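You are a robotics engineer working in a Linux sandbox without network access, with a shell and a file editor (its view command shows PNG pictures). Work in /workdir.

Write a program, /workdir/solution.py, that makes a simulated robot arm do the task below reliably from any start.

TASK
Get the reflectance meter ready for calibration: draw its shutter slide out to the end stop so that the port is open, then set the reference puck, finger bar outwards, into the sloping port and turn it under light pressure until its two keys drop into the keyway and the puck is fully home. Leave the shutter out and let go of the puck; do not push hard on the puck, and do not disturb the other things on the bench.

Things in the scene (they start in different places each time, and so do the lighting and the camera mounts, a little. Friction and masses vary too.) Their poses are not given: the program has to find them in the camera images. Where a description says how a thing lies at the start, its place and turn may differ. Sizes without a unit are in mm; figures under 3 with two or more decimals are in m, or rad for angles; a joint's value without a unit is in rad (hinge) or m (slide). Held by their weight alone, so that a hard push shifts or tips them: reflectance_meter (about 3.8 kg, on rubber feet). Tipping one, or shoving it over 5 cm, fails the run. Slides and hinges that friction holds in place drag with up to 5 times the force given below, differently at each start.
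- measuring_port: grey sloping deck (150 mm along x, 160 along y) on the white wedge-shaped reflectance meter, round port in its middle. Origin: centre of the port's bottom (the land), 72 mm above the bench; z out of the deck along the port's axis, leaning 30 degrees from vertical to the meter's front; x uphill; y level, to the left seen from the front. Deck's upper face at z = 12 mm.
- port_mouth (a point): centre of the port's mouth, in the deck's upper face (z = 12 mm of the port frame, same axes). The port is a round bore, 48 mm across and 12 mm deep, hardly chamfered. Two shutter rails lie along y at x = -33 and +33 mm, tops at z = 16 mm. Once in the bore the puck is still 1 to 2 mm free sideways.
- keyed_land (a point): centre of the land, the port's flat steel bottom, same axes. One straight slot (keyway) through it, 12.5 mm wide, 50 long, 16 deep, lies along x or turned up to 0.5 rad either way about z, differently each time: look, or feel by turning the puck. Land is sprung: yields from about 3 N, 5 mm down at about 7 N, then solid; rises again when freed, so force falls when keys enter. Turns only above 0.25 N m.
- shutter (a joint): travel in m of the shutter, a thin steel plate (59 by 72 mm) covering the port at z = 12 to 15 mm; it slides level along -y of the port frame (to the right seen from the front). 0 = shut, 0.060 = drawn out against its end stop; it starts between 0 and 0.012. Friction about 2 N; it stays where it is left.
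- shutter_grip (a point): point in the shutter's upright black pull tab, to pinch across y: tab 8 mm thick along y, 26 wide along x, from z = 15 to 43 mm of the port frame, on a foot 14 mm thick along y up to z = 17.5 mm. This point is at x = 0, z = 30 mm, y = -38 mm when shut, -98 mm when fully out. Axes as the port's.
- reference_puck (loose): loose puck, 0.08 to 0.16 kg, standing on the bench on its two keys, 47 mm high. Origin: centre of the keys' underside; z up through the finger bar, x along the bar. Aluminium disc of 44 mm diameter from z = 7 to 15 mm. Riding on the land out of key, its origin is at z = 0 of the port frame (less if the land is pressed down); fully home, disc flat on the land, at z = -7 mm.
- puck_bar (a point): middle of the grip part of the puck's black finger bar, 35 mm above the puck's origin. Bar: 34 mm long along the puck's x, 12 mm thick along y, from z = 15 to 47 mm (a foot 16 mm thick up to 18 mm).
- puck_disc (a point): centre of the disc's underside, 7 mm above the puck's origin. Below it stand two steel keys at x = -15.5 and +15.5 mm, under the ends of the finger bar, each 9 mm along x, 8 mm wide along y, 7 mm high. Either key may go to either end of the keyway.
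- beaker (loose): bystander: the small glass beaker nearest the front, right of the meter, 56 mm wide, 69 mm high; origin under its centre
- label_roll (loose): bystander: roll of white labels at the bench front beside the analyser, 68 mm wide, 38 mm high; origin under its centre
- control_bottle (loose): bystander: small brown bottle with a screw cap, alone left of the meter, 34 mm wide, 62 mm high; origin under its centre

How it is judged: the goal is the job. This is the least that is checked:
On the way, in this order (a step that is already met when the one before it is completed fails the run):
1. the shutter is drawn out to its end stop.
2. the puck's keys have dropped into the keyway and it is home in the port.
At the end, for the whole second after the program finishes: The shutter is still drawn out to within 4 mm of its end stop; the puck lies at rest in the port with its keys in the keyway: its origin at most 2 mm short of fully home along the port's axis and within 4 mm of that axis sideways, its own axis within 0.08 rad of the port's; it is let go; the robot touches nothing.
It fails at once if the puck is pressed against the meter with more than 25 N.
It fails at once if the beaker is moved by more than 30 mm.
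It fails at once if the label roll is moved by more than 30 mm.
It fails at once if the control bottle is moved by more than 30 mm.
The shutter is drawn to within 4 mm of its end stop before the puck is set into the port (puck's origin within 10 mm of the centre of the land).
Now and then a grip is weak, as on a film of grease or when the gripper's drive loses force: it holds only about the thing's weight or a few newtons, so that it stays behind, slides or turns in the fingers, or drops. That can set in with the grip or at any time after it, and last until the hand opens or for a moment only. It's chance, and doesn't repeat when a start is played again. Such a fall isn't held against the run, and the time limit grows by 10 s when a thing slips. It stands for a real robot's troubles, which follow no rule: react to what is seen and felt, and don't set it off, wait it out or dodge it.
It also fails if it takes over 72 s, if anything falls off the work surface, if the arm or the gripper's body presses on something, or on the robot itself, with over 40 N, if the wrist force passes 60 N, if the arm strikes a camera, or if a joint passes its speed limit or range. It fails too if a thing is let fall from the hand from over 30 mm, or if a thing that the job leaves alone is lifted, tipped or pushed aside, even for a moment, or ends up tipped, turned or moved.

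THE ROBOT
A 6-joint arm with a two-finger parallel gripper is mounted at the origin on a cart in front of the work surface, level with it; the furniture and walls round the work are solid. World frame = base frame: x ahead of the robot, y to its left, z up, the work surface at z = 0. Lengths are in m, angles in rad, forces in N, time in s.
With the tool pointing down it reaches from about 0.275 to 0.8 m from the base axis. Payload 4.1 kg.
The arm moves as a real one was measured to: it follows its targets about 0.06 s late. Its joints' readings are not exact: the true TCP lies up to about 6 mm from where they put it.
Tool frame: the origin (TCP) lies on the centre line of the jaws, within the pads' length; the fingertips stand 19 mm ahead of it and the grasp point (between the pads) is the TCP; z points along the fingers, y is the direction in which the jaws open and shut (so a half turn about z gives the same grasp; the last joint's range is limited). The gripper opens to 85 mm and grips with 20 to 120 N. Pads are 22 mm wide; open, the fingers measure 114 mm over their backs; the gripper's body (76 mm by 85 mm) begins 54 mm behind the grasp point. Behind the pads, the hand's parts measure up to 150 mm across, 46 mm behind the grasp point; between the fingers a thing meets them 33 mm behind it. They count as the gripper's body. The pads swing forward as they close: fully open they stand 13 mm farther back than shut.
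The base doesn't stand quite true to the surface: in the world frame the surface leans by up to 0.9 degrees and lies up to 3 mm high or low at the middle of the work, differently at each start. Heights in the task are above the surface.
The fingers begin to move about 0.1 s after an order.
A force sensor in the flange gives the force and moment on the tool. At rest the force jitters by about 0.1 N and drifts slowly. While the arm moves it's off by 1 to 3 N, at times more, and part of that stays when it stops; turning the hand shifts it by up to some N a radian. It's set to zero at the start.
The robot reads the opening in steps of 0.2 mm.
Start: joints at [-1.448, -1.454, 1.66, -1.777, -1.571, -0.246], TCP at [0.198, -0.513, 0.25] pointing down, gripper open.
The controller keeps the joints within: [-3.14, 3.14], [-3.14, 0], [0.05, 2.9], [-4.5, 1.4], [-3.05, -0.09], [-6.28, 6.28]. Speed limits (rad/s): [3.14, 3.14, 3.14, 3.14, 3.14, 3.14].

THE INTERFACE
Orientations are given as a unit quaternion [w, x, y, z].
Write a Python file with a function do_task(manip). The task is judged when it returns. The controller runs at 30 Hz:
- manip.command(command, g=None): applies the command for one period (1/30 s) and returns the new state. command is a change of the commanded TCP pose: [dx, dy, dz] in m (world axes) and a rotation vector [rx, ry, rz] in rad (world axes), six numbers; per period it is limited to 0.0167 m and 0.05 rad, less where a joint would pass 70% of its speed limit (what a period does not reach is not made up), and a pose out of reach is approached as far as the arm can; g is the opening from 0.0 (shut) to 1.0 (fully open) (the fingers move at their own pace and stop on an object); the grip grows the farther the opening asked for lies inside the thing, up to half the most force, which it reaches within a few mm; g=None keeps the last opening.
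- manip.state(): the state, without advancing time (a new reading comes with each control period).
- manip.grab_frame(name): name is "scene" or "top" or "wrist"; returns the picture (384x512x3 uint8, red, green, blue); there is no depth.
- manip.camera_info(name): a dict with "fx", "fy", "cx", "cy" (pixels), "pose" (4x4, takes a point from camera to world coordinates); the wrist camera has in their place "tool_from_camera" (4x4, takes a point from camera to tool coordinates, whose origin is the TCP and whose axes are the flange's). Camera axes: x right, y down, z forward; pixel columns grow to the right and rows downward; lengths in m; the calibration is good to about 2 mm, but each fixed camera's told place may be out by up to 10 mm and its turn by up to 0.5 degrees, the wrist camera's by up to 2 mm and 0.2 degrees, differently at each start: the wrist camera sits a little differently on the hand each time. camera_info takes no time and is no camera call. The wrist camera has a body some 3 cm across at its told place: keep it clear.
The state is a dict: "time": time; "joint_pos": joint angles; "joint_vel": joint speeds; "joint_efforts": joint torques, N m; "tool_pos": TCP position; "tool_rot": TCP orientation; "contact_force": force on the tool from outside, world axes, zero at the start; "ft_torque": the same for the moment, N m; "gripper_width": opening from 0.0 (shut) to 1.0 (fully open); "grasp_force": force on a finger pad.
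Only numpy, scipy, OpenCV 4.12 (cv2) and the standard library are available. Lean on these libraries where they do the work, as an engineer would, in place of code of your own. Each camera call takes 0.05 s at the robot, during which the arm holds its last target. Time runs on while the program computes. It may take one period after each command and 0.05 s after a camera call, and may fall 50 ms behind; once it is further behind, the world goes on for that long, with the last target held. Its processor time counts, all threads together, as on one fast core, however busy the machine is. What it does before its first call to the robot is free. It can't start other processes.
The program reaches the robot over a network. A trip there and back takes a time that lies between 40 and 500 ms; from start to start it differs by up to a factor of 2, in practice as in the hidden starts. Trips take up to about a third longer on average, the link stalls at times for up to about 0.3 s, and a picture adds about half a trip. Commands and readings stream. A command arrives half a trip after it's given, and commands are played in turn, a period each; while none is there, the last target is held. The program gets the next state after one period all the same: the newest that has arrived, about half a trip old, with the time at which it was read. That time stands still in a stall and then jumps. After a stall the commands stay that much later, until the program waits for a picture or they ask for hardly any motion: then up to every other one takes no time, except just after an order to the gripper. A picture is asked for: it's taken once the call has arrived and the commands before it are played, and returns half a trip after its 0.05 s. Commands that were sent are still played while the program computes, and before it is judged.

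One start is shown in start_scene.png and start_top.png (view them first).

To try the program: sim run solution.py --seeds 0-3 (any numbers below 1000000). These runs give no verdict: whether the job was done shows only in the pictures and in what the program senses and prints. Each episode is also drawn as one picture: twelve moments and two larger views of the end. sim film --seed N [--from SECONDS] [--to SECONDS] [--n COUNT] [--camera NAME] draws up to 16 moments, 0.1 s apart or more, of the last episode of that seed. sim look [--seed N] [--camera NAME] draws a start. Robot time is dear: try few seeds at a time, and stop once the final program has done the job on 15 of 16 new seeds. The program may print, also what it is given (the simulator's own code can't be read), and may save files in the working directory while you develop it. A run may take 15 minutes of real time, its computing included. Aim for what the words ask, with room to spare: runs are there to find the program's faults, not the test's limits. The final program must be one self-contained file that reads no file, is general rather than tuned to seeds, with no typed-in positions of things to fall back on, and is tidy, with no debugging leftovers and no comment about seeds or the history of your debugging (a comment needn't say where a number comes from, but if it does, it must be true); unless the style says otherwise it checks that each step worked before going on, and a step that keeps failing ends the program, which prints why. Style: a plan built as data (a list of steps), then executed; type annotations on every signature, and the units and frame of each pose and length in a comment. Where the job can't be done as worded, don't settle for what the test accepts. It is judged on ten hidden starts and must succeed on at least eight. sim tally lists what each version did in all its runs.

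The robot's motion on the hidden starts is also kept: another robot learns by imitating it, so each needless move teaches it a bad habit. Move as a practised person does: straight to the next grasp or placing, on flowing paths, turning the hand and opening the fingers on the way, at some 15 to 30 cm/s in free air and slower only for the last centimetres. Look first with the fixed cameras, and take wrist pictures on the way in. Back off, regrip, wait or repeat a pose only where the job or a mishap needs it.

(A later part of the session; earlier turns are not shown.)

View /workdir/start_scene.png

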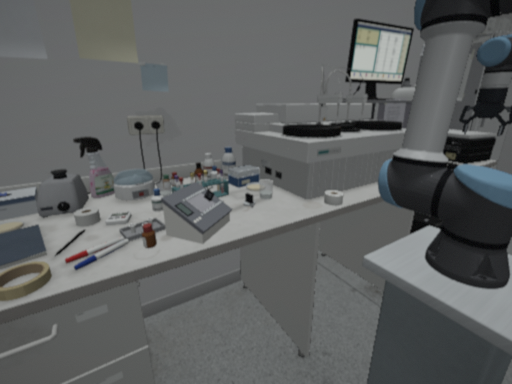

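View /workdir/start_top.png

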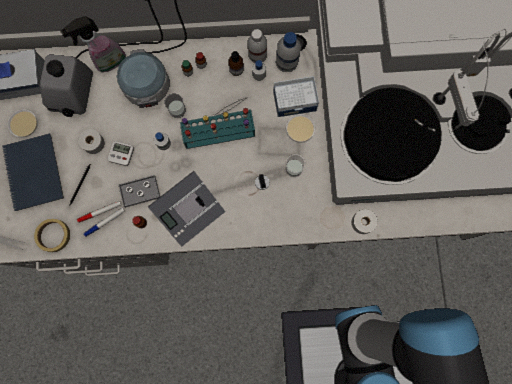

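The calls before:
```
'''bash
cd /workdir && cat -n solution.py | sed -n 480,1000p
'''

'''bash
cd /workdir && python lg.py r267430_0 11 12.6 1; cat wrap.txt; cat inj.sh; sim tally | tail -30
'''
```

```text
   480	        places, turns = (convolve1d(track, window / window.sum(), axis=0, mode="nearest") for track in (places, turns))
   481	        for place, turn in zip(places, Rotation.from_matrix(turns).as_rotvec()):
   482	            self.step(pose(place, turn), opening)
   483	            if stop():
   484	                return False
   485	        return True
   486	
   487	    def brake(self) -> None:
   488	        """Run out smoothly after a move was cut short."""
   489	        for _ in range(4):
   490	            self.step(pose(self.stride / 2) @ self.target)
   491	
   492	    def creep(self, direction: Array, speed: float, distance: float, stop: Callable[[], bool]) -> bool:
   493	        """Advance along a world direction, pausing while no readings arrive. True if stop() came first."""
   494	        while distance > 0:
   495	            if stop():
   496	                return True
   497	            advance = speed / RATE * self.fresh
   498	            self.step(pose(direction * advance) @ self.target)
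   499	            distance -= advance
   500	        return stop()
   501	
   502	    def pinch(self, thickness: float) -> bool:
   503	        """Close the fingers. True once they hold something of about that thickness (m) firmly."""
   504	        for _ in range(round(1.2 * RATE)):
   505	            self.step(self.target, 0.0)
   506	            if self.holds(thickness):
   507	                return True
   508	        return False
   509	
   510	    def holds(self, thickness: float) -> bool:
   511	        """Whether the fingers press firmly on something of about that thickness (m)."""
   512	        return self.state["grasp_force"] > 30 and not self.lost(thickness)
   513	
   514	    def lost(self, thickness: float) -> bool:
   515	        """Whether the fingers have left a thing of that thickness (m), by closing or by giving way."""
   516	        return abs(self.opening + PAD_GIVE - thickness) > 0.004
   517	
   518	    def look(self, name: str) -> View:
   519	        """Take a picture, once the commands given so far have been played."""
   520	        image, info = self.manip.grab_frame(name), self.manip.camera_info(name)
   521	        self.state = self.manip.state()
   522	        if norm((self.tool - self.target)[:3, 3]) > 0.002 or norm(turn_between(self.tool, self.target)) > 0.015:
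   523	            self.hold(0.3)  # the arm is still on its way, or the controller has clipped a command for good
   524	            image, self.state = self.manip.grab_frame(name), self.manip.state()
   525	            self.target = self.tool
   526	        lens = np.array([[info["fx"], 0, info["cx"]], [0, info["fy"], info["cy"]], [0, 0, 1]])
   527	        clear = np.zeros(image.shape[:2], np.uint8)
   528	        if name != "wrist":
   529	            return View(image, lens, np.asarray(info["pose"]), clear)
   530	        return View(image, lens, self.tool @ info["tool_from_camera"], clear).without(self.tool, fingers(self.opening))
   531	
   532	
   533	# ---------------------------------------------------------------- the steps
   534	
   535	TAB_THICKNESS, BAR_THICKNESS = 0.008, 0.012  # m
   536	TOUCH, LIGHT_PRESSURE = 2.2, 4.2  # N
   537	MOST_DRAG = 10.0  # N, the shutter's friction where a pull is too short to measure it
   538	ROOM = 0.008  # m, gap to keep round the hand
   539	LOOK_HEIGHT = 0.10  # m above the grasp, along the puck's z, for its wrist picture
   540	HAND = fill(HAND_BODY)  # tool frame, m, without the fingertips
   541	WHOLE_HAND = fill(HAND_BODY + fingers(READY_OPENING)[2:])  # tool frame, m
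   542	
   543	
   544	@dataclass
   545	class Job:
   546	    """What the steps know and hand on to one another."""
   547	
   548	    arm: Arm
   549	    first_view: View | None = None  # from the top camera, the puck's place hidden
   550	    port: Pose = field(default_factory=pose)  # world
   551	    analyser: Pose = field(default_factory=pose)  # world, on the bench under its carousel
   552	    beaker: Pose | None = None  # world, on the bench under it, if it is near the puck
   553	    puck: Pose = field(default_factory=pose)  # world, where it last rested
   554	    fallen: bool = False  # the puck may lie any way near job.puck
   555	    held: Pose = field(default_factory=pose)  # puck in the tool frame
   556	    spare_place: Pose | None = None  # world, where the puck first stood
   557	    just_let_go: bool = False  # the open fingers still stand round a thing
   558	    tab_y: float = TAB_SHUT_Y  # m, port frame
   559	    keyway: float = 0.0  # rad about the port's z
   560	
   561	    def over_port(self, x: float, y: float, z: float) -> Pose:
   562	        """Tool pose (world) facing the deck, with the TCP at x, y, z (m, port frame)."""
   563	        return self.port @ pose((x, y, z)) @ FACING
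   564	
   565	    def deck_lookout(self) -> Pose:
   566	        """Tool pose (world) from which the wrist camera sees the whole deck."""
   567	        return self.over_port(-0.010, -0.025, 0.115)
   568	
   569	    def placing(self, x: float, z: float, turn: float) -> Pose:
   570	        """Tool pose (world) that puts the held puck's origin at x, 0, z (m, port frame), turned (rad) about z."""
   571	        return self.port @ pose((x, 0, z), (0, 0, turn)) @ inv(self.held)
   572	
   573	    def land_lookout(self) -> Pose:
   574	        """Tool pose (world) from which the wrist camera sees the land past the held puck."""
   575	        return self.placing(-0.020, 0.055, 0.0)
   576	
   577	    def puck_height(self) -> float:
   578	        """z (m, port frame) of the held puck's origin."""
   579	        return float((inv(self.port) @ self.arm.tool @ self.held)[2, 3])
   580	
   581	    def on_deck(self, point: Array) -> bool:
   582	        """Whether a point (m, world) lies straight above or below the deck."""
   583	        x, y, _ = apply(SLOPE @ inv(self.port), point)
   584	        return abs(x + 0.006) < 0.065 and abs(y) < 0.080
   585	
   586	    def clearance(self, tool: Pose, points: Array) -> float:
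   587	        """Least gap (m) from the wrist and from points (m, tool frame) to the things that may be in the way."""
   588	        doubt = 0.005  # m, for what only the top camera has seen
   589	        return min(gap_to_meter(apply(inv(self.port) @ tool, points)),
   590	                   gap_to_analyser(apply(inv(self.analyser) @ tool, points)) - doubt,
   591	                   gap_to_analyser(apply(inv(self.analyser), wrist_points(tool))) - WRIST_RADIUS,
   592	                   np.inf if self.beaker is None else gap_to_beaker(apply(inv(self.beaker) @ tool, points)) - doubt)
   593	
   594	    def clear_via(self, start: Pose, up: Array, least: float, goal: Pose, points: Array) -> Pose:
   595	        """Lowest tool pose along `up` from start (world), at `least` m or more, with a free way to the goal."""
   596	        vias = [pose(up * lift) @ start for lift in least + np.arange(7) * 0.02]
   597	        shares = np.linspace(0.1, 0.9, 9)
   598	        wanted = np.minimum(1.5 * ROOM, 0.05 * np.minimum(shares, 1 - shares))  # m, less near the ends
   599	        for via in vias:
   600	            if all(self.clearance(part_way(via, goal, share), points) > gap for share, gap in zip(shares, wanted)):
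   601	                return via
   602	        return vias[-1]
   603	
   604	    def travel(self, goal: Pose) -> None:
   605	        """Take the empty hand to a pose (world), first drawing it back off whatever it has let go."""
   606	        start = self.arm.target
   607	        via = self.clear_via(start, -start[:3, 2], 0.045 if self.just_let_go else 0.0, goal, WHOLE_HAND)
   608	        self.arm.move([(via, 0.15), (goal, FAST)], READY_OPENING)
   609	        self.just_let_go = False
   610	
   611	    def release(self, opening: float) -> None:
   612	        """Open the fingers (m) and give them time to part."""
   613	        self.arm.hold(0.23, opening)
   614	        self.just_let_go = True
   615	
   616	
   617	def require(condition: bool, reason: str, resume: str | None = None) -> None:
   618	    """Fail the step unless the condition holds."""
   619	    if not condition:
   620	        raise StepFailed(reason, resume)
   621	
   622	
   623	def survey(job: Job) -> None:
   624	    """Find the meter, the puck, and the analyser and beaker beside it, with the top camera."""
   625	    view = job.arm.look("top")
   626	    job.port, quality = find_meter(view)
   627	    require(quality > GOOD_FIT, "the meter is not to be seen")
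   628	    job.puck, score = find_standing_puck(view.without(job.port, [box((-75, 75), (-80, 80), (12, 13))]))
   629	    require(score > 0.7, "the puck is not to be seen")
   630	    top = pose((0, 0, 0.26))  # m, the carousel's top above the bench
   631	    carousel, score = match(view, BENCH @ top, BENCH_REACH, paint_carousel, 0.135, 0.003, [0.0])
   632	    require(score > 0.7, "the analyser is not to be seen")
   633	    job.analyser = carousel @ inv(top)
   634	    job.first_view = view.without(job.puck, [box((-26, 26), (-26, 26), (0, 47))])
   635	    job.beaker = find_beaker(job.first_view, job.puck)
   636	
   637	
   638	def swing_to_meter(job: Job) -> None:
   639	    """Swing round the base on the robot's side of the bench, and go in to the deck once past the analyser."""
   640	    def waypoint(bearing: float) -> Pose:
   641	        return pose(turn=(0, 0, bearing)) @ pose((0.39, 0, 0.25)) @ FACING  # m, world: out from the base, and up
   642	
   643	    goal = job.deck_lookout()
   644	    first, last = (np.arctan2(tool[1, 3], tool[0, 3]) for tool in (job.arm.target, goal))
   645	    margin = 0.045  # m, wide because only the top camera has seen the analyser so far
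   646	    for leave in np.linspace(first + (last - first) * 2 / 3, last, 8):
   647	        way = (apply(inv(job.analyser) @ part_way(waypoint(leave), goal, share), WHOLE_HAND)
   648	               for share in np.linspace(0, 1, 12))
   649	        if all(gap_to_analyser(points) > margin for points in way):
   650	            break
   651	    legs = [(waypoint(first + (last - first) / 3), FAST), (waypoint(leave), FAST), (goal, FAST)]
   652	    job.arm.move(legs, READY_OPENING, blend=0.7)
   653	
   654	
   655	def sight_shutter(job: Job) -> None:
   656	    """Measure the port and the pull tab with the wrist camera."""
   657	    view = job.arm.look("wrist")
   658	    port, quality = refine_port(view, job.port, 0.03)
   659	    require(quality > GOOD_FIT, "the deck does not show in the wrist picture")
   660	    shift = pose((port - job.port)[:3, 3] * (1, 1, 0))  # the top camera errs alike for all it saw
   661	    job.puck, job.analyser = shift @ job.puck, shift @ job.analyser
   662	    job.beaker = None if job.beaker is None else shift @ job.beaker
   663	    job.port, job.tab_y = port, find_tab(view, port)
   664	
   665	
   666	def draw_shutter(job: Job) -> None:
   667	    """Pinch the tab, draw it out until the end stop is felt, and let go."""
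   668	    arm, drags = job.arm, []
   669	    arm.move([(job.over_port(0, job.tab_y, TAB_GRASP_Z + 0.025), CARRY),
   670	              (job.over_port(0, job.tab_y, TAB_GRASP_Z), NEAR)])
   671	
   672	    def slipped() -> bool:
   673	        drags.append(arm.force(job.port)[1])
   674	        return arm.lost(TAB_THICKNESS)
   675	
   676	    nearly_out = job.over_port(0, min(TAB_OUT_Y + 0.003, job.tab_y), TAB_GRASP_Z)  # world
   677	    unloaded, stopped = arm.force(job.port)[1], False
   678	    if arm.pinch(TAB_THICKNESS) and arm.move([(nearly_out, 0.10)], stop=slipped):
   679	        drag = np.percentile(drags, 75) if job.tab_y > TAB_OUT_Y + 0.03 else unloaded + MOST_DRAG
   680	        limit = drag + 4.0  # N along the port's y
   681	        stopped = arm.creep(-job.port[:3, 1], 0.006, 0.012, lambda: slipped() or drags[-1] > limit) and not slipped()
   682	    reached = (inv(job.port) @ arm.tool)[1, 3]
   683	    job.release(READY_OPENING)
   684	    require(stopped and abs(reached - TAB_OUT_Y) < 0.005, "the shutter did not reach its end stop", "return to deck")
   685	    job.tab_y = TAB_OUT_Y
   686	
   687	
   688	@dataclass
   689	class Grasp:
   690	    """A way to take the puck."""
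   691	
   692	    puck: Pose  # world, once the closing pads have squared it up
   693	    tool: Pose  # world
   694	
   695	    def backed_off(self, distance: float) -> Pose:
   696	        """Tool pose (world) a distance (m) back along the way in."""
   697	        return pose(self.puck[:3, 2] * distance) @ self.tool
   698	
   699	
   700	def grasp_clearance(job: Job, grasp: Grasp) -> float:
   701	    """Least gap (m) round the hand on its way in to a grasp."""
   702	    return min(job.clearance(grasp.backed_off(distance), HAND) for distance in (0.0, 0.03, 0.06, 0.10))
   703	
   704	
   705	def choose_grasp(job: Job) -> Grasp:
   706	    """The grasp with the least turn and tilt of the hand that keep it clear of its surroundings.
   707	
   708	    The hand may lean along the bar, which it then holds askew, or roll across it, which rocks the
   709	    puck on its keys as the pads close.
   710	    """
   711	    leans = np.radians([-10, 0, 10, 20, 30])  # farther back, the fingers would hide the disc from the camera
   712	    rolls = np.radians([-20, -10, 0, 10, 20])  # farther over, the disc's rim would meet the bench
   713	    pivot = pose((0, 0, 0.035))  # m, puck frame: middle of the bar's grip
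   714	    options = []
   715	    for puck in (job.puck, job.puck @ HALF_TURN):
   716	        if abs(heading(SLOPE @ inv(job.port) @ puck)) < 2.7:  # rad, so that the hand turns back the way it came
   717	            for lean, roll in itertools.product(leans, rolls):
   718	                rocked = puck @ pivot @ pose((0, 0, 0.006 * abs(roll)), (roll, 0, 0)) @ inv(pivot)
   719	                tool = rocked @ pose((0, 0, PUCK_GRASP_Z), (0, lean, 0)) @ FACING
   720	                effort = norm(turn_between(job.arm.target, tool)) + 2.5 * abs(lean) + 4 * abs(roll)
   721	                options.append((effort, Grasp(rocked, tool)))
   722	    best, least_cost = options[0][1], np.inf
   723	    for effort, grasp in sorted(options, key=lambda option: option[0]):
   724	        if effort >= least_cost:
   725	            break
   726	        cost = effort + 0.25 * (max(ROOM - grasp_clearance(job, grasp), 0) / MM) ** 1.5
   727	        if cost < least_cost:
   728	            best, least_cost = grasp, cost
   729	    return best
   730	
   731	
   732	def rest_poses(job: Job) -> list[Pose]:
   733	    """Poses (world) that the puck may have at the place where it is expected."""
   734	    if not job.fallen:
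   735	        return [job.puck @ pose(turn=(0, 0, turn)) for turn in (-0.15, 0.0, 0.15)]
   736	    turns = [pose(turn=(0, 0, turn)) for turn in np.arange(24) * np.pi / 12]
   737	    return [job.puck @ turn for turn in turns[:12]] + [job.puck @ turn @ LEANING for turn in turns]
   738	
   739	
   740	def sight_puck(job: Job) -> None:
   741	    """Back off from the meter, go above the puck and measure it with the wrist camera."""
   742	    arm, up = job.arm, job.puck[:3, 2]
   743	    job.travel(choose_grasp(job).backed_off(LOOK_HEIGHT))
   744	    view = arm.look("wrist")
   745	    if job.fallen:
   746	        view = view.without(job.port, DRAWN_SHUTTER[1:])
   747	    matches = sorted((match_puck(view, guess, up, 60) for guess in rest_poses(job)), key=lambda m: -m[1])
   748	    guesses = [guess for guess, _ in matches[:6]]
   749	    puck, quality = refine_puck(view, guesses, (0.01, 0.01, 0.002, 0.004, 0.004, 0.1))
   750	    if job.fallen and quality < SURE_FIT:
   751	        puck, quality = refine_puck(view, guesses, (0.01, 0.01, 0.008, 0.15, 0.15, 0.1))
   752	    require(quality > GOOD_FIT + 0.08 * job.fallen and puck[:3, 2] @ up > 0.75,
   753	            "no puck with its bar upwards shows in the wrist picture", "search for puck")
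   754	    job.puck, job.fallen = puck, False
   755	    if job.spare_place is None:
   756	        job.spare_place = puck
   757	
   758	
   759	def grasp_puck(job: Job) -> None:
   760	    """Go down over the finger bar and pinch it."""
   761	    arm, grasp = job.arm, choose_grasp(job)
   762	    require(grasp_clearance(job, grasp) > -0.004, "there is no room for the hand at the puck", "sight puck")
   763	    legs = [(grasp.backed_off(0.035), CARRY), (grasp.tool, NEAR)]
   764	    if norm(turn_between(arm.target, grasp.tool)) > 0.4:
   765	        legs.insert(0, (grasp.backed_off(LOOK_HEIGHT), CARRY))
   766	    arm.move(legs)
   767	    if not arm.pinch(BAR_THICKNESS):
   768	        arm.hold(0.3, READY_OPENING)
   769	        if not arm.pinch(BAR_THICKNESS):
   770	            lose_puck(job, job.puck, "no firm grip on the puck")
   771	    job.held = inv(grasp.tool) @ grasp.puck
   772	
   773	
   774	def expect_puck(job: Job, last: Pose) -> None:
   775	    """Note that the puck rests in some unknown way on the deck or the bench, straight below a pose (world)."""
   776	    place = last[:3, 3]
   777	    if job.on_deck(place):
   778	        support = job.port @ pose(turn=(0, 0, heading(inv(job.port) @ last)))
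   779	        support[:3, 3] = place - (0, 0, (apply(inv(job.port), place)[2] - 0.008) / job.port[2, 2])
   780	    else:
   781	        support = pose((place[0], place[1], job.analyser[2, 3]), (0, 0, heading(last)))
   782	    job.puck, job.fallen = support, True
   783	
   784	
   785	def lose_puck(job: Job, last: Pose, reason: str) -> NoReturn:
   786	    """Open the hand and go on by looking for the puck below a pose (world)."""
   787	    job.release(READY_OPENING)
   788	    expect_puck(job, last)
   789	    raise StepFailed(reason, "sight puck")
   790	
   791	
   792	def move_puck(job: Job, legs: Sequence[Leg]) -> None:
   793	    """Move with the puck in hand, stopping if it gets away."""
   794	    arm = job.arm
   795	    if not arm.move(legs, stop=lambda: arm.lost(BAR_THICKNESS)):
   796	        last = arm.tool @ job.held
   797	        arm.brake()
   798	        lose_puck(job, last, "the puck slipped from the fingers")
   799	
   800	
   801	def load(job: Job) -> Array:
   802	    """Points (m, tool frame) over the hand and the held puck, allowing for it to slide down in the fingers."""
   803	    return np.vstack([HAND, apply(job.held @ pose((0, 0, -0.008)), np.vstack([DISC, KEYS]))])
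   804	
   805	
   806	def carry_puck(job: Job) -> None:
   807	    """Lift the puck just enough to clear the meter and bring it to where the camera sees the land past it."""
   808	    goal = job.land_lookout()
   809	    via = job.clear_via(job.arm.target, (job.arm.target @ job.held)[:3, 2], 0.06, goal, load(job))
   810	    move_puck(job, [(via, CARRY), (goal, CARRY)])
   811	
   812	
   813	def sight_held_puck(job: Job) -> View:
   814	    """Measure the held puck and the port in one picture, so that the camera's errors cancel."""
   815	    arm = job.arm
   816	    view, tool = arm.look("wrist"), arm.tool
   817	    if arm.lost(BAR_THICKNESS):
   818	        lose_puck(job, tool @ job.held, "the puck slipped from the fingers")
   819	    slips = (pose((0, 0, slide), (0, swing, 0)) for swing in (0, -0.12, 0.12, -0.24, 0.24, -0.36)
   820	             for slide in (0, 0.006, 0.012))  # m and rad, tool frame
   821	    guesses = (tool @ slip @ job.held for slip in slips)
   822	    puck, quality = refine_puck(view, guesses, (0.004, 0.003, 0.004, 0.004, 0.025, 0.01))
   823	    require(quality > GOOD_FIT, "the puck has shifted too far in the fingers", "put puck down")
   824	    job.held = inv(tool) @ puck
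   825	    view = view.without(puck, [DISC * (1.1, 1.1, 1), KEYS, *BAR])
   826	    port, quality = refine_port(view, job.port, 0.003)
   827	    require(quality > GOOD_FIT, "the deck does not show in the wrist picture")
   828	    job.port = port
   829	    return view
   830	
   831	
   832	def line_up(job: Job) -> None:
   833	    """See how the keyway lies, and bring the puck just above the mouth, turned to suit it."""
   834	    view = sight_held_puck(job)
   835	    job.tab_y = find_tab(view, job.port)
   836	    require(job.tab_y < TAB_OUT_Y + 0.003, "the shutter is not out", "put puck down")
   837	    turn, score = find_keyway(view, job.port)
   838	    job.keyway = turn if score > 0.6 else 0.0
   839	    move_puck(job, [(job.placing(0, HOVER_Z + 0.008, job.keyway), 0.12), (job.placing(0, HOVER_Z, job.keyway), NEAR)])
   840	
   841	
   842	def turn_into_key(job: Job, pressure: Callable[[], float]) -> bool:
   843	    """Press the puck lightly on the land and turn it to and fro. True once the force falls as the keys drop."""
   844	    arm = job.arm
   845	    arm.creep(-job.port[:3, 2], 0.004, 0.002, lambda: pressure() > LIGHT_PRESSURE)
   846	    arm.hold(0.2)
   847	    pressed, turn = pressure(), job.keyway
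   848	    for end in (job.keyway + 0.2, job.keyway - 0.2, 0.65, -0.65):
   849	        while abs(end - turn) > 0.005:
   850	            twist = np.sign(end - turn) * 0.3 / RATE * arm.fresh
   851	            arm.step(job.port @ pose(turn=(0, 0, twist)) @ inv(job.port) @ arm.target)
   852	            turn += twist
   853	            if pressure() < pressed - 2.5:
   854	                job.keyway = turn
   855	                return True
   856	    job.keyway = turn
   857	    return False
   858	
   859	
   860	def seat_puck(job: Job) -> None:
   861	    """Lower the puck into the bore by feel; if it rides on the land, turn it until the keys drop."""
   862	    arm, free = job.arm, []
   863	    sight_held_puck(job)
   864	    inwards = -job.port[:3, 2]
   865	
   866	    def weak() -> bool:
   867	        """Whether a grip that was firm has given way."""
   868	        return firm and not arm.holds(BAR_THICKNESS)
   869	
   870	    def tare() -> bool:
   871	        """Note the force (N) in free air; True if the approach has to stop."""
   872	        free.append(arm.force(job.port)[2])
   873	        return weak() or free[-1] > free[0] + 6.0
   874	
   875	    def pressure() -> float:
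   876	        """Force (N) with which the puck bears on the meter, along the port's z."""
   877	        return arm.force(job.port)[2] - np.median(free)
   878	
   879	    def lower(speed: float, z: float) -> bool:
   880	        """Creep (m/s) until the puck's origin is at z (m, port frame); True if a touch or slip came first."""
   881	        distance = (inv(job.port) @ arm.target @ job.held)[2, 3] - z
   882	        return arm.creep(inwards, speed, distance, lambda: pressure() > TOUCH or weak())
   883	
   884	    firm = arm.holds(BAR_THICKNESS)
   885	    legs = [(job.placing(0, z, job.keyway), 0.04) for z in (HOVER_Z - 0.004, RIM_Z + 0.0025)]
   886	    if arm.move(legs, blend=0.3, stop=tare) and not lower(0.004, RIM_Z - 0.0015):
   887	        lower(0.009, PRESSED_Z)
   888	    if job.puck_height() < HOME_Z + 0.001:
   889	        return
   890	    if job.puck_height() > LAND_Z + 0.002 and pressure() > TOUCH:
   891	        arm.move([(pose(-inwards * 0.003) @ arm.target, 0.05)], blend=0.1)
   892	        raise StepFailed("the puck caught on the rim")
   893	    sight_held_puck(job)  # stopped short: on the land out of key, or slid in the fingers
   894	    require(job.puck_height() < RIM_Z - 0.002, "the grip gave way above the mouth")
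   895	    firm = False
   896	    lower(0.009, PRESSED_Z)
   897	    if job.puck_height() > HOME_Z + 0.002:
   898	        require(turn_into_key(job, pressure), "the keys did not drop", "lift out")
   899	        lower(0.009, PRESSED_Z)
   900	
   901	
   902	def let_go(job: Job) -> None:
   903	    """Open the fingers, withdraw, and see that the puck is home and the shutter out."""
   904	    arm = job.arm
   905	    arm.hold(0.25, RELEASE_OPENING)
   906	    arm.move([(pose(job.port[:3, 2] * 0.065) @ arm.target, 0.15)])
   907	    view = arm.look("wrist")
   908	    guesses = [job.port @ pose((x, 0, z), (0, 0, job.keyway + turn))
   909	               for turn in (0, -0.1, 0.1) for z in (HOME_Z, LAND_Z) for x in (-0.002, 0)]
   910	    job.puck, quality = refine_puck(view, guesses, (0.002, 0.002, 0.004, 0.02, 0.02, 0.1))
   911	    job.tab_y = find_tab(view, job.port)
   912	    if quality < GOOD_FIT:
   913	        expect_puck(job, guesses[0])
   914	        raise StepFailed("the puck does not show in the port", "sight puck")
   915	    seat = inv(job.port) @ job.puck  # port frame, m
   916	    print(f"Seen: puck at {(seat[:3, 3] / MM).round(1)} mm in the port frame, "
   917	          f"shutter drawn {(TAB_SHUT_Y - job.tab_y) / MM:.1f} mm.")
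   918	    require(job.tab_y < TAB_OUT_Y + 0.003, "the shutter is not out", "return to deck")
   919	    require(seat[2, 3] < HOME_Z + 0.002 and norm(seat[:2, 3]) < 0.004 and norm(seat[:2, 2]) < 0.08,
   920	            "the puck is not home", "grasp puck")
   921	
   922	
   923	def return_to_deck(job: Job) -> None:
   924	    """Draw the empty hand back and look at the deck again."""
   925	    job.travel(job.deck_lookout())
   926	
   927	
   928	def lift_out(job: Job) -> None:
   929	    """Take the held puck out of the bore, to where the camera sees the land past it."""
   930	    move_puck(job, [(pose(job.port[:3, 2] * 0.035) @ job.arm.target, NEAR), (job.land_lookout(), 0.12)])
   931	
   932	
   933	def put_puck_down(job: Job) -> None:
   934	    """Stand the puck where it came from, to grasp it afresh; if it is in the bore already, just let go."""
   935	    arm = job.arm
   936	    if job.puck_height() < RIM_Z:
   937	        lose_puck(job, arm.tool @ job.held, "the puck is let go in the port")
   938	    job.puck = job.spare_place
   939	    grasp = choose_grasp(job)
   940	    clear = pose(job.port[:3, 2] * max(0.075 - job.puck_height(), 0)) @ arm.target  # world, above the tab
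   941	    via = job.clear_via(grasp.tool, grasp.puck[:3, 2], 0.08, clear, load(job))
   942	    move_puck(job, [(clear, 0.12), (via, CARRY), (grasp.backed_off(0.035), 0.15)])
   943	    arm.hold(0.2)
   944	    unloaded = arm.force(pose())[2]
   945	    arm.creep(-grasp.puck[:3, 2], 0.009, 0.036, lambda: arm.force(pose())[2] > unloaded + TOUCH)
   946	    job.release(READY_OPENING)
   947	    expect_puck(job, job.puck)
   948	    require(job.tab_y < TAB_OUT_Y + 0.003, "the shutter has to be drawn again", "return to deck")
   949	
   950	
   951	def search_for_puck(job: Job) -> None:
   952	    """Draw the arm out of the top camera's way and see where the puck has gone."""
   953	    arm = job.arm
   954	    aside = pose(turn=(0, 0, 0.4)) @ pose((0.33, 0, 0.22)) @ FACING  # m, world: drawn in towards the base
   955	    job.travel(aside)
   956	    view = arm.look("top").without(arm.tool, [box((-75, 100), (-75, 75), (-320, 19))])  # mm, tool frame: hand, wrist
   957	    first_port, _ = find_meter(job.first_view)  # world, as the top camera has it
   958	    tab, bore = box((-18, 18), (-110, -86), (12, 43)), box((-26, 26), (-26, 26), (0, 12))  # mm, port frame
   959	    view = view.without(first_port, [tab, bore])
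   960	    place, share = find_new_black(view, job.first_view)
   961	    expect_puck(job, pose(place - first_port[:3, 3]) @ job.port if share > 0.4 else job.port)
   962	
   963	
   964	# ---------------------------------------------------------------- the plan
   965	
   966	@dataclass(frozen=True)
   967	class Step:
   968	    """One entry of the plan."""
   969	
   970	    name: str
   971	    action: Callable[[Job], None]
   972	    then: str | None  # the step that follows when this one works; None ends the job
   973	    tries: int = 3  # failures at which the program gives up
   974	
   975	
   976	PLAN = [
   977	    Step("survey", survey, then="swing to meter"),
   978	    Step("swing to meter", swing_to_meter, then="sight shutter"),
   979	    Step("sight shutter", sight_shutter, then="draw shutter"),
   980	    Step("draw shutter", draw_shutter, then="sight puck"),
   981	    Step("sight puck", sight_puck, then="grasp puck"),
   982	    Step("grasp puck", grasp_puck, then="carry puck"),
   983	    Step("carry puck", carry_puck, then="line up", tries=4),
   984	    Step("line up", line_up, then="seat puck"),
   985	    Step("seat puck", seat_puck, then="let go", tries=5),
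   986	    Step("let go", let_go, then=None),
   987	    # Reached only after a mishap.
   988	    Step("return to deck", return_to_deck, then="sight shutter"),
   989	    Step("lift out", lift_out, then="line up"),
   990	    Step("put puck down", put_puck_down, then="sight puck"),
   991	    Step("search for puck", search_for_puck, then="sight puck"),
   992	]
   993	
   994	
   995	def do_task(manip: Any) -> None:
   996	    """Run the plan; after a failed check, go on from the step that it names."""
   997	    job, steps = Job(Arm(manip)), {step.name: step for step in PLAN}
   998	    failures = dict.fromkeys(steps, 0)
   999	    name = PLAN[0].name
  1000	    while name is not None:
```

```text
302 11.03 w [406.1  64.7 112. ] p [-184.4 -120.5  155.2] Fw [-3.8 -2.4 -0. ] Fp [-3.9  0.8  2.2] 30.0 0.0 
303 11.07 w [408.5  62.9 104.4] p [-187.9 -123.4  148.3] Fw [-3.9 -2.3  0.2] Fp [-3.7  0.9  2.5] 30.0 0.0 
304 11.09 w [409.9  61.8  99.8] p [-189.9 -125.1  144.2] Fw [-3.6 -1.9 -0.4] Fp [-3.6  1.   1.6] 30.0 0.0 
305 11.13 w [412.2  60.   92.4] p [-193.3 -127.9  137.5] Fw [-3.7 -2.5 -1.2] Fp [-4.4  0.7  1.2] 30.0 0.0 
306 11.17 w [413.9  58.6  86.8] p [-195.8 -129.9  132.5] Fw [-2.7 -2.8 -0.8] Fp [-3.8 -0.2  1.2] 30.0 0.0 
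307 11.19 w [415.1  57.7  83. ] p [-197.5 -131.4  129.1] Fw [-2.9 -2.8 -0.6] Fp [-3.8 -0.2  1.5] 30.0 0.0 
308 11.22 w [416.5  56.5  78.3] p [-199.7 -133.1  124.8] Fw [-3.  -3.3 -1.7] Fp [-4.7 -0.4  0.8] 30.0 0.0 
309 11.26 w [417.7  55.5  74.1] p [-201.6 -134.7  121.1] Fw [-2.3 -3.4 -1.9] Fp [-4.5 -1.   0.4] 30.0 0.0 
310 11.29 w [418.8  54.7  70.5] p [-203.2 -136.   117.9] Fw [-2.2 -2.5 -1.7] Fp [-3.7 -0.3  0.2] 30.0 0.0 
311 11.33 w [420.   53.7  66.6] p [-204.9 -137.4  114.4] Fw [-2.5 -3.4 -0.7] Fp [-4.  -0.8  1.4] 30.0 0.0 
312 11.36 w [420.7  53.3  64.6] p [-205.9 -138.2  112.5] Fw [-2.8 -2.6 -1. ] Fp [-3.8 -0.   1.1] 30.0 0.0 
313 11.40 w [421.7  52.5  61.4] p [-207.3 -139.3  109.5] Fw [-2.6 -2.8 -0.9] Fp [-3.7 -0.3  1.1] 30.0 0.0 
314 11.43 w [422.3  52.2  59.5] p [-208.  -140.   107.9] Fw [-3.3 -2.8 -0.9] Fp [-4.1  0.2  1.4] 30.0 0.0 
315 11.46 w [423.1  51.6  57.1] p [-209.1 -140.9  105.6] Fw [-2.8 -2.7 -1.1] Fp [-3.9 -0.1  1. ] 30.0 0.0 
316 11.50 w [424.   50.9  54. ] p [-210.5 -142.   102.9] Fw [-3.  -2.6 -0.9] Fp [-3.9  0.1  1.3] 30.0 0.0 
317 11.53 w [424.5  50.5  52.2] p [-211.3 -142.6  101.2] Fw [-3.1 -2.5 -0.6] Fp [-3.8  0.2  1.5] 30.0 0.0 
318 11.56 w [425.1  50.   49.9] p [-212.3 -143.4   99.2] Fw [-2.3 -2.6 -1.2] Fp [-3.6 -0.4  0.7] 30.0 0.0 
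319 11.59 w [425.7  49.6  47.7] p [-213.3 -144.1   97.2] Fw [-2.4 -2.8 -1. ] Fp [-3.7 -0.4  1. ] 30.0 0.0 
320 11.62 w [426.2  49.2  45.9] p [-214.2 -144.7   95.6] Fw [-2.6 -2.5 -1.1] Fp [-3.6 -0.   0.9] 30.0 0.0 
321 11.66 w [426.6  48.8  44.3] p [-214.9 -145.2   94.2] Fw [-2.6 -2.2 -1.1] Fp [-3.5  0.1  0.8] 30.0 0.0 
322 11.69 w [427.   48.6  43.2] p [-215.4 -145.6   93.2] Fw [-3.  -2.3 -1.3] Fp [-3.9  0.3  0.8] 30.0 0.0 
323 11.73 w [427.2  48.4  42.2] p [-215.9 -145.9   92.3] Fw [-2.5 -2.1 -1. ] Fp [-3.3  0.1  0.8] 30.0 0.0 
324 11.77 w [427.4  48.3  41.8] p [-216.  -146.1   92. ] Fw [-2.6 -2.7 -0.9] Fp [-3.7 -0.2  1.1] 30.0 0.0 
325 11.79 w [427.4  48.2  41.7] p [-216.1 -146.2   91.8] Fw [-2.8 -2.6 -1. ] Fp [-3.8 -0.1  1.1] 30.0 0.0 
326 11.82 w [427.4  48.2  41.6] p [-216.1 -146.2   91.8] Fw [-2.7 -2.6 -0.8] Fp [-3.6 -0.1  1.2] 30.0 0.0 
327 11.85 w [427.5  48.2  41.6] p [-216.1 -146.2   91.7] Fw [-2.7 -2.6 -0.9] Fp [-3.7 -0.1  1.1] 30.0 0.0 
328 11.89 w [427.5  48.2  41.6] p [-216.1 -146.2   91.7] Fw [-2.8 -2.5 -0.9] Fp [-3.7  0.   1.1] 30.0 0.0 
329 11.93 w [427.5  48.2  41.6] p [-216.  -146.2   91.8] Fw [-2.7 -2.5 -0.9] Fp [-3.6  0.   1.1] 30.0 0.0 
330 11.96 w [427.5  48.2  41.6] p [-216.1 -146.2   91.8] Fw [-3.  -2.9 -0.9] Fp [-4.1 -0.1  1.3] 29.5 0.0 
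331 11.99 w [427.5  48.2  41.7] p [-216.  -146.2   91.8] Fw [-2.8 -2.8 -1. ] Fp [-3.9 -0.1  1.2] 25.3 0.0 
332 12.03 w [427.5  48.2  41.6] p [-216.1 -146.2   91.8] Fw [-3.5 -3.5  0.2] Fp [-4.1 -0.2  2.6] 19.3 2.0 
333 12.06 w [427.6  48.2  41.8] p [-215.9 -146.3   91.8] Fw [-7.8  0.1 16.5] Fp [ 3.5  5.1 17.2] 15.9 33.7 
334 12.09 w [428.3  48.2  42.5] p [-215.1 -146.7   92.2] Fw [-8.7  1.9 28. ] Fp [ 9.7  7.  26.8] 11.5 50.5 
335 12.12 w [428.7  48.   43. ] p [-214.8 -147.2   92.5] Fw [-0.5 -4.4 11.6] Fp [ 2.9 -3.  11.6] 10.5 62.0 carry puck
336 12.17 w [428.7  47.9  43. ] p [-214.8 -147.3   92.6] Fw [-0.4 -3.4 12.2] Fp [ 3.9 -2.4 11.8] 10.5 62.1 
337 12.19 w [428.7  47.9  43. ] p [-214.8 -147.3   92.6] Fw [-0.6 -3.5 12.1] Fp [ 3.7 -2.3 11.9] 10.5 62.1 
338 12.22 w [428.7  47.9  43. ] p [-214.8 -147.3   92.6] Fw [-0.6 -3.5 12.2] Fp [ 3.7 -2.3 11.9] 10.5 62.1 
339 12.26 w [428.7  47.9  43. ] p [-214.8 -147.3   92.6] Fw [-0.4 -3.6 11.6] Fp [ 3.5 -2.5 11.4] 10.5 62.1 
340 12.29 w [428.7  47.9  43. ] p [-214.8 -147.2   92.6] Fw [ 0.1 -3.5  9.9] Fp [ 3.  -2.8  9.6] 10.5 61.8 
341 12.32 w [428.4  48.   43.2] p [-214.8 -147.    92.8] Fw [-0.7 -3.4  6.6] Fp [ 0.9 -2.1  7.1] 10.5 61.5 
342 12.36 w [427.9  48.2  43.5] p [-214.9 -146.5   93.2] Fw [-1.8 -3.2  0.3] Fp [-2.9 -1.2  2.1] 10.5 61.1 
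343 12.39 w [427.   48.6  44.2] p [-214.9 -145.6   94. ] Fw [-3.  -2.6 -3.5] Fp [-5.2  0.1 -1. ] 10.5 60.9 
344 12.43 w [426.1  49.2  45.9] p [-214.2 -144.6   95.6] Fw [-3.3 -3.2 -3.5] Fp [-5.7 -0.1 -0.7] 10.5 60.9 
345 12.46 w [425.1  49.9  48.6] p [-213.1 -143.5   98.2] Fw [-3.  -3.1 -3.5] Fp [-5.5 -0.2 -0.9] 10.5 60.9 
346 12.49 w [424.   50.7  52.4] p [-211.4 -142.1  101.6] Fw [-2.9 -2.4 -3.7] Fp [-5.1  0.2 -1.3] 10.5 60.9 
347 12.53 w [422.6  51.8  57.1] p [-209.2 -140.5  105.8] Fw [-3.  -2.  -2.9] Fp [-4.5  0.6 -0.7] 10.5 60.9 
348 12.57 w [420.8  53.4  64. ] p [-206.1 -138.1  111.9] Fw [-3.8 -2.6 -2.5] Fp [-5.2  0.7  0.2] 10.5 60.9 
349 12.59 w [419.6  54.4  68.4] p [-203.9 -136.6  115.8] Fw [-3.3 -1.9 -3. ] Fp [-4.7  0.9 -0.7] 10.5 60.9 

import pickle as _pk, os as _os
np.set_printoptions(suppress=True,linewidth=200,precision=2)
_do=do_task
REC=dict(log=[],views=[],steps=[]); JOB=[None]
def _show(T): return np.r_[T[:3,3]*1e3,np.degrees(Rotation.from_matrix(T[:3,:3]).as_rotvec())].round(1)
_step=Arm.step
def _s(self,target,opening=None):
    _step(self,target,opening); REC['log'].append((dict(self.state),target,opening))
Arm.step=_s
_look=Arm.look
def _l(self,name):
    v=_look(self,name); REC['views'].append(dict(name=name,img=v.image,lens=v.lens,cam=v.camera,tool=self.tool,w=self.opening,i=len(REC['log']),t=self.state['time'],port=JOB[0].port.copy(),puck=JOB[0].puck.copy(),held=JOB[0].held.copy())); return v
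Arm.look=_l
_fit=fit_edges; Q=[]
def fit_edges(*a,**k):
    r=_fit(*a,**k); Q.append(round(float(r[1]),2)); return r
def _w(st):
    def f(job):
        JOB[0]=job; i=len(REC['log']); t=job.arm.state['time']; Q.clear()
        try: return st.action(job)
        except StepFailed: _dump(job.arm.manip,False); raise
        finally:
            REC['steps'].append((st.name,i,job.port.copy(),job.held.copy(),job.puck.copy()))
            L=[l[0] for l in REC['log'][i:]]; F=np.array([job.port[:3,:3].T@l['contact_force'] for l in L]) if L else np.zeros((1,3))
            ex=''
            if st.name in('line up','seat puck'): ex=f"held {_show(FACING@job.held)} key {job.keyway:.2f} puck {_show(inv(job.port)@job.arm.tool@job.held)}"
            if st.name in('sight puck','let go'): ex=f"puck {_show(job.puck)} in port {_show(inv(job.port)@job.puck)}"
            print(f"{t:5.1f} {st.name:15s} q{Q[-6:]} dF {np.abs(F-F[0]).max(0).round(1)} {ex}")
    return Step(st.name,f,st.then,st.tries)
PLAN=[_w(s) for s in PLAN]
NAME=[]
def _dump(m,say=True):
    n=int(m.camera_info('top')['pose'][0,3]*1e6); k=0
    while _os.path.exists(f'/workdir/d/r{n}_{k}.pkl'): k+=1
    if not NAME: NAME.append(f'r{n}_{k}'); print('rec',NAME[0])
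    _pk.dump(dict(REC,steps=REC['steps']),open(f'/workdir/d/{NAME[0]}.pkl','wb'))
def do_task(m):
    try: _do(m)
    finally: _dump(m)
# usage: inj.sh seeds 'modes by seed'
python - "$2" > m.txt <<'P'
import sys
ids={int(l.split()[1][:-1]):int(l.split()[-1]) for l in open('ids.txt')}
print('MODES=',{ids[k]:v for k,v in eval(sys.argv[1]).items()})
P
cat solution.py wrap.txt m.txt inj.txt > dev.py; sim run dev.py --seeds $1 | grep -vE ' survey|swing to|printed' | cut -c1-200
versions 1-1: 8 runs
version 2, grab.py: 21 runs, on seeds 0-11,100,2004,2023,2040,2042,2047,2055,2077-2078; peak wrist force 0 N, highest fall 0 mm, largest shift of a thing to be left alone 0 mm
version 3, ex.py: 4 runs, on seeds 0-3; peak wrist force 2 N, highest fall 0 mm, largest shift of a thing to be left alone 0 mm
version 4, ex.py: 3 runs, on seeds 1-3; peak wrist force 0 N, highest fall 0 mm, largest shift of a thing to be left alone 0 mm
version 5, ex.py: 3 runs, on seeds 1-3; peak wrist force 17 N, highest fall 2 mm, largest shift of a thing to be left alone 0 mm
version 6, dev.py: 12 runs, on seeds 0-1,4-13; peak wrist force 19 N, highest fall 0 mm, largest shift of a thing to be left alone 0 mm
version 7, dev.py: 4 runs, on seeds 1,5,11-12; peak wrist force 50 N, highest fall 0 mm, largest shift of a thing to be left alone 0 mm
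version 8, dev.py: 1 runs, on seeds 11; peak wrist force 15 N, highest fall 0 mm, largest shift of a thing to be left alone 0 mm
version 9, dev.py: 4 runs, on seeds 3,6,9,11; peak wrist force 18 N, highest fall 39 mm, largest shift of a thing to be left alone 0 mm
version 10, dev.py: 4 runs, on seeds 2,7-8,10; peak wrist force 60 N, highest fall 758 mm, largest shift of a thing to be left alone 0 mm
version 11, dev.py: 4 runs, on seeds 0,3-4,10; peak wrist force 19 N, highest fall 27 mm, largest shift of a thing to be left alone 0 mm
version 12, solution.py: 4 runs, on seeds 100-103; peak wrist force 41 N, highest fall 0 mm, largest shift of a thing to be left alone 0 mm
version 13, dev.py: 4 runs, on seeds 2023,2040,2042,2078; peak wrist force 20 N, highest fall 0 mm, largest shift of a thing to be left alone 0 mm
The program as it stands hasn't run.
```

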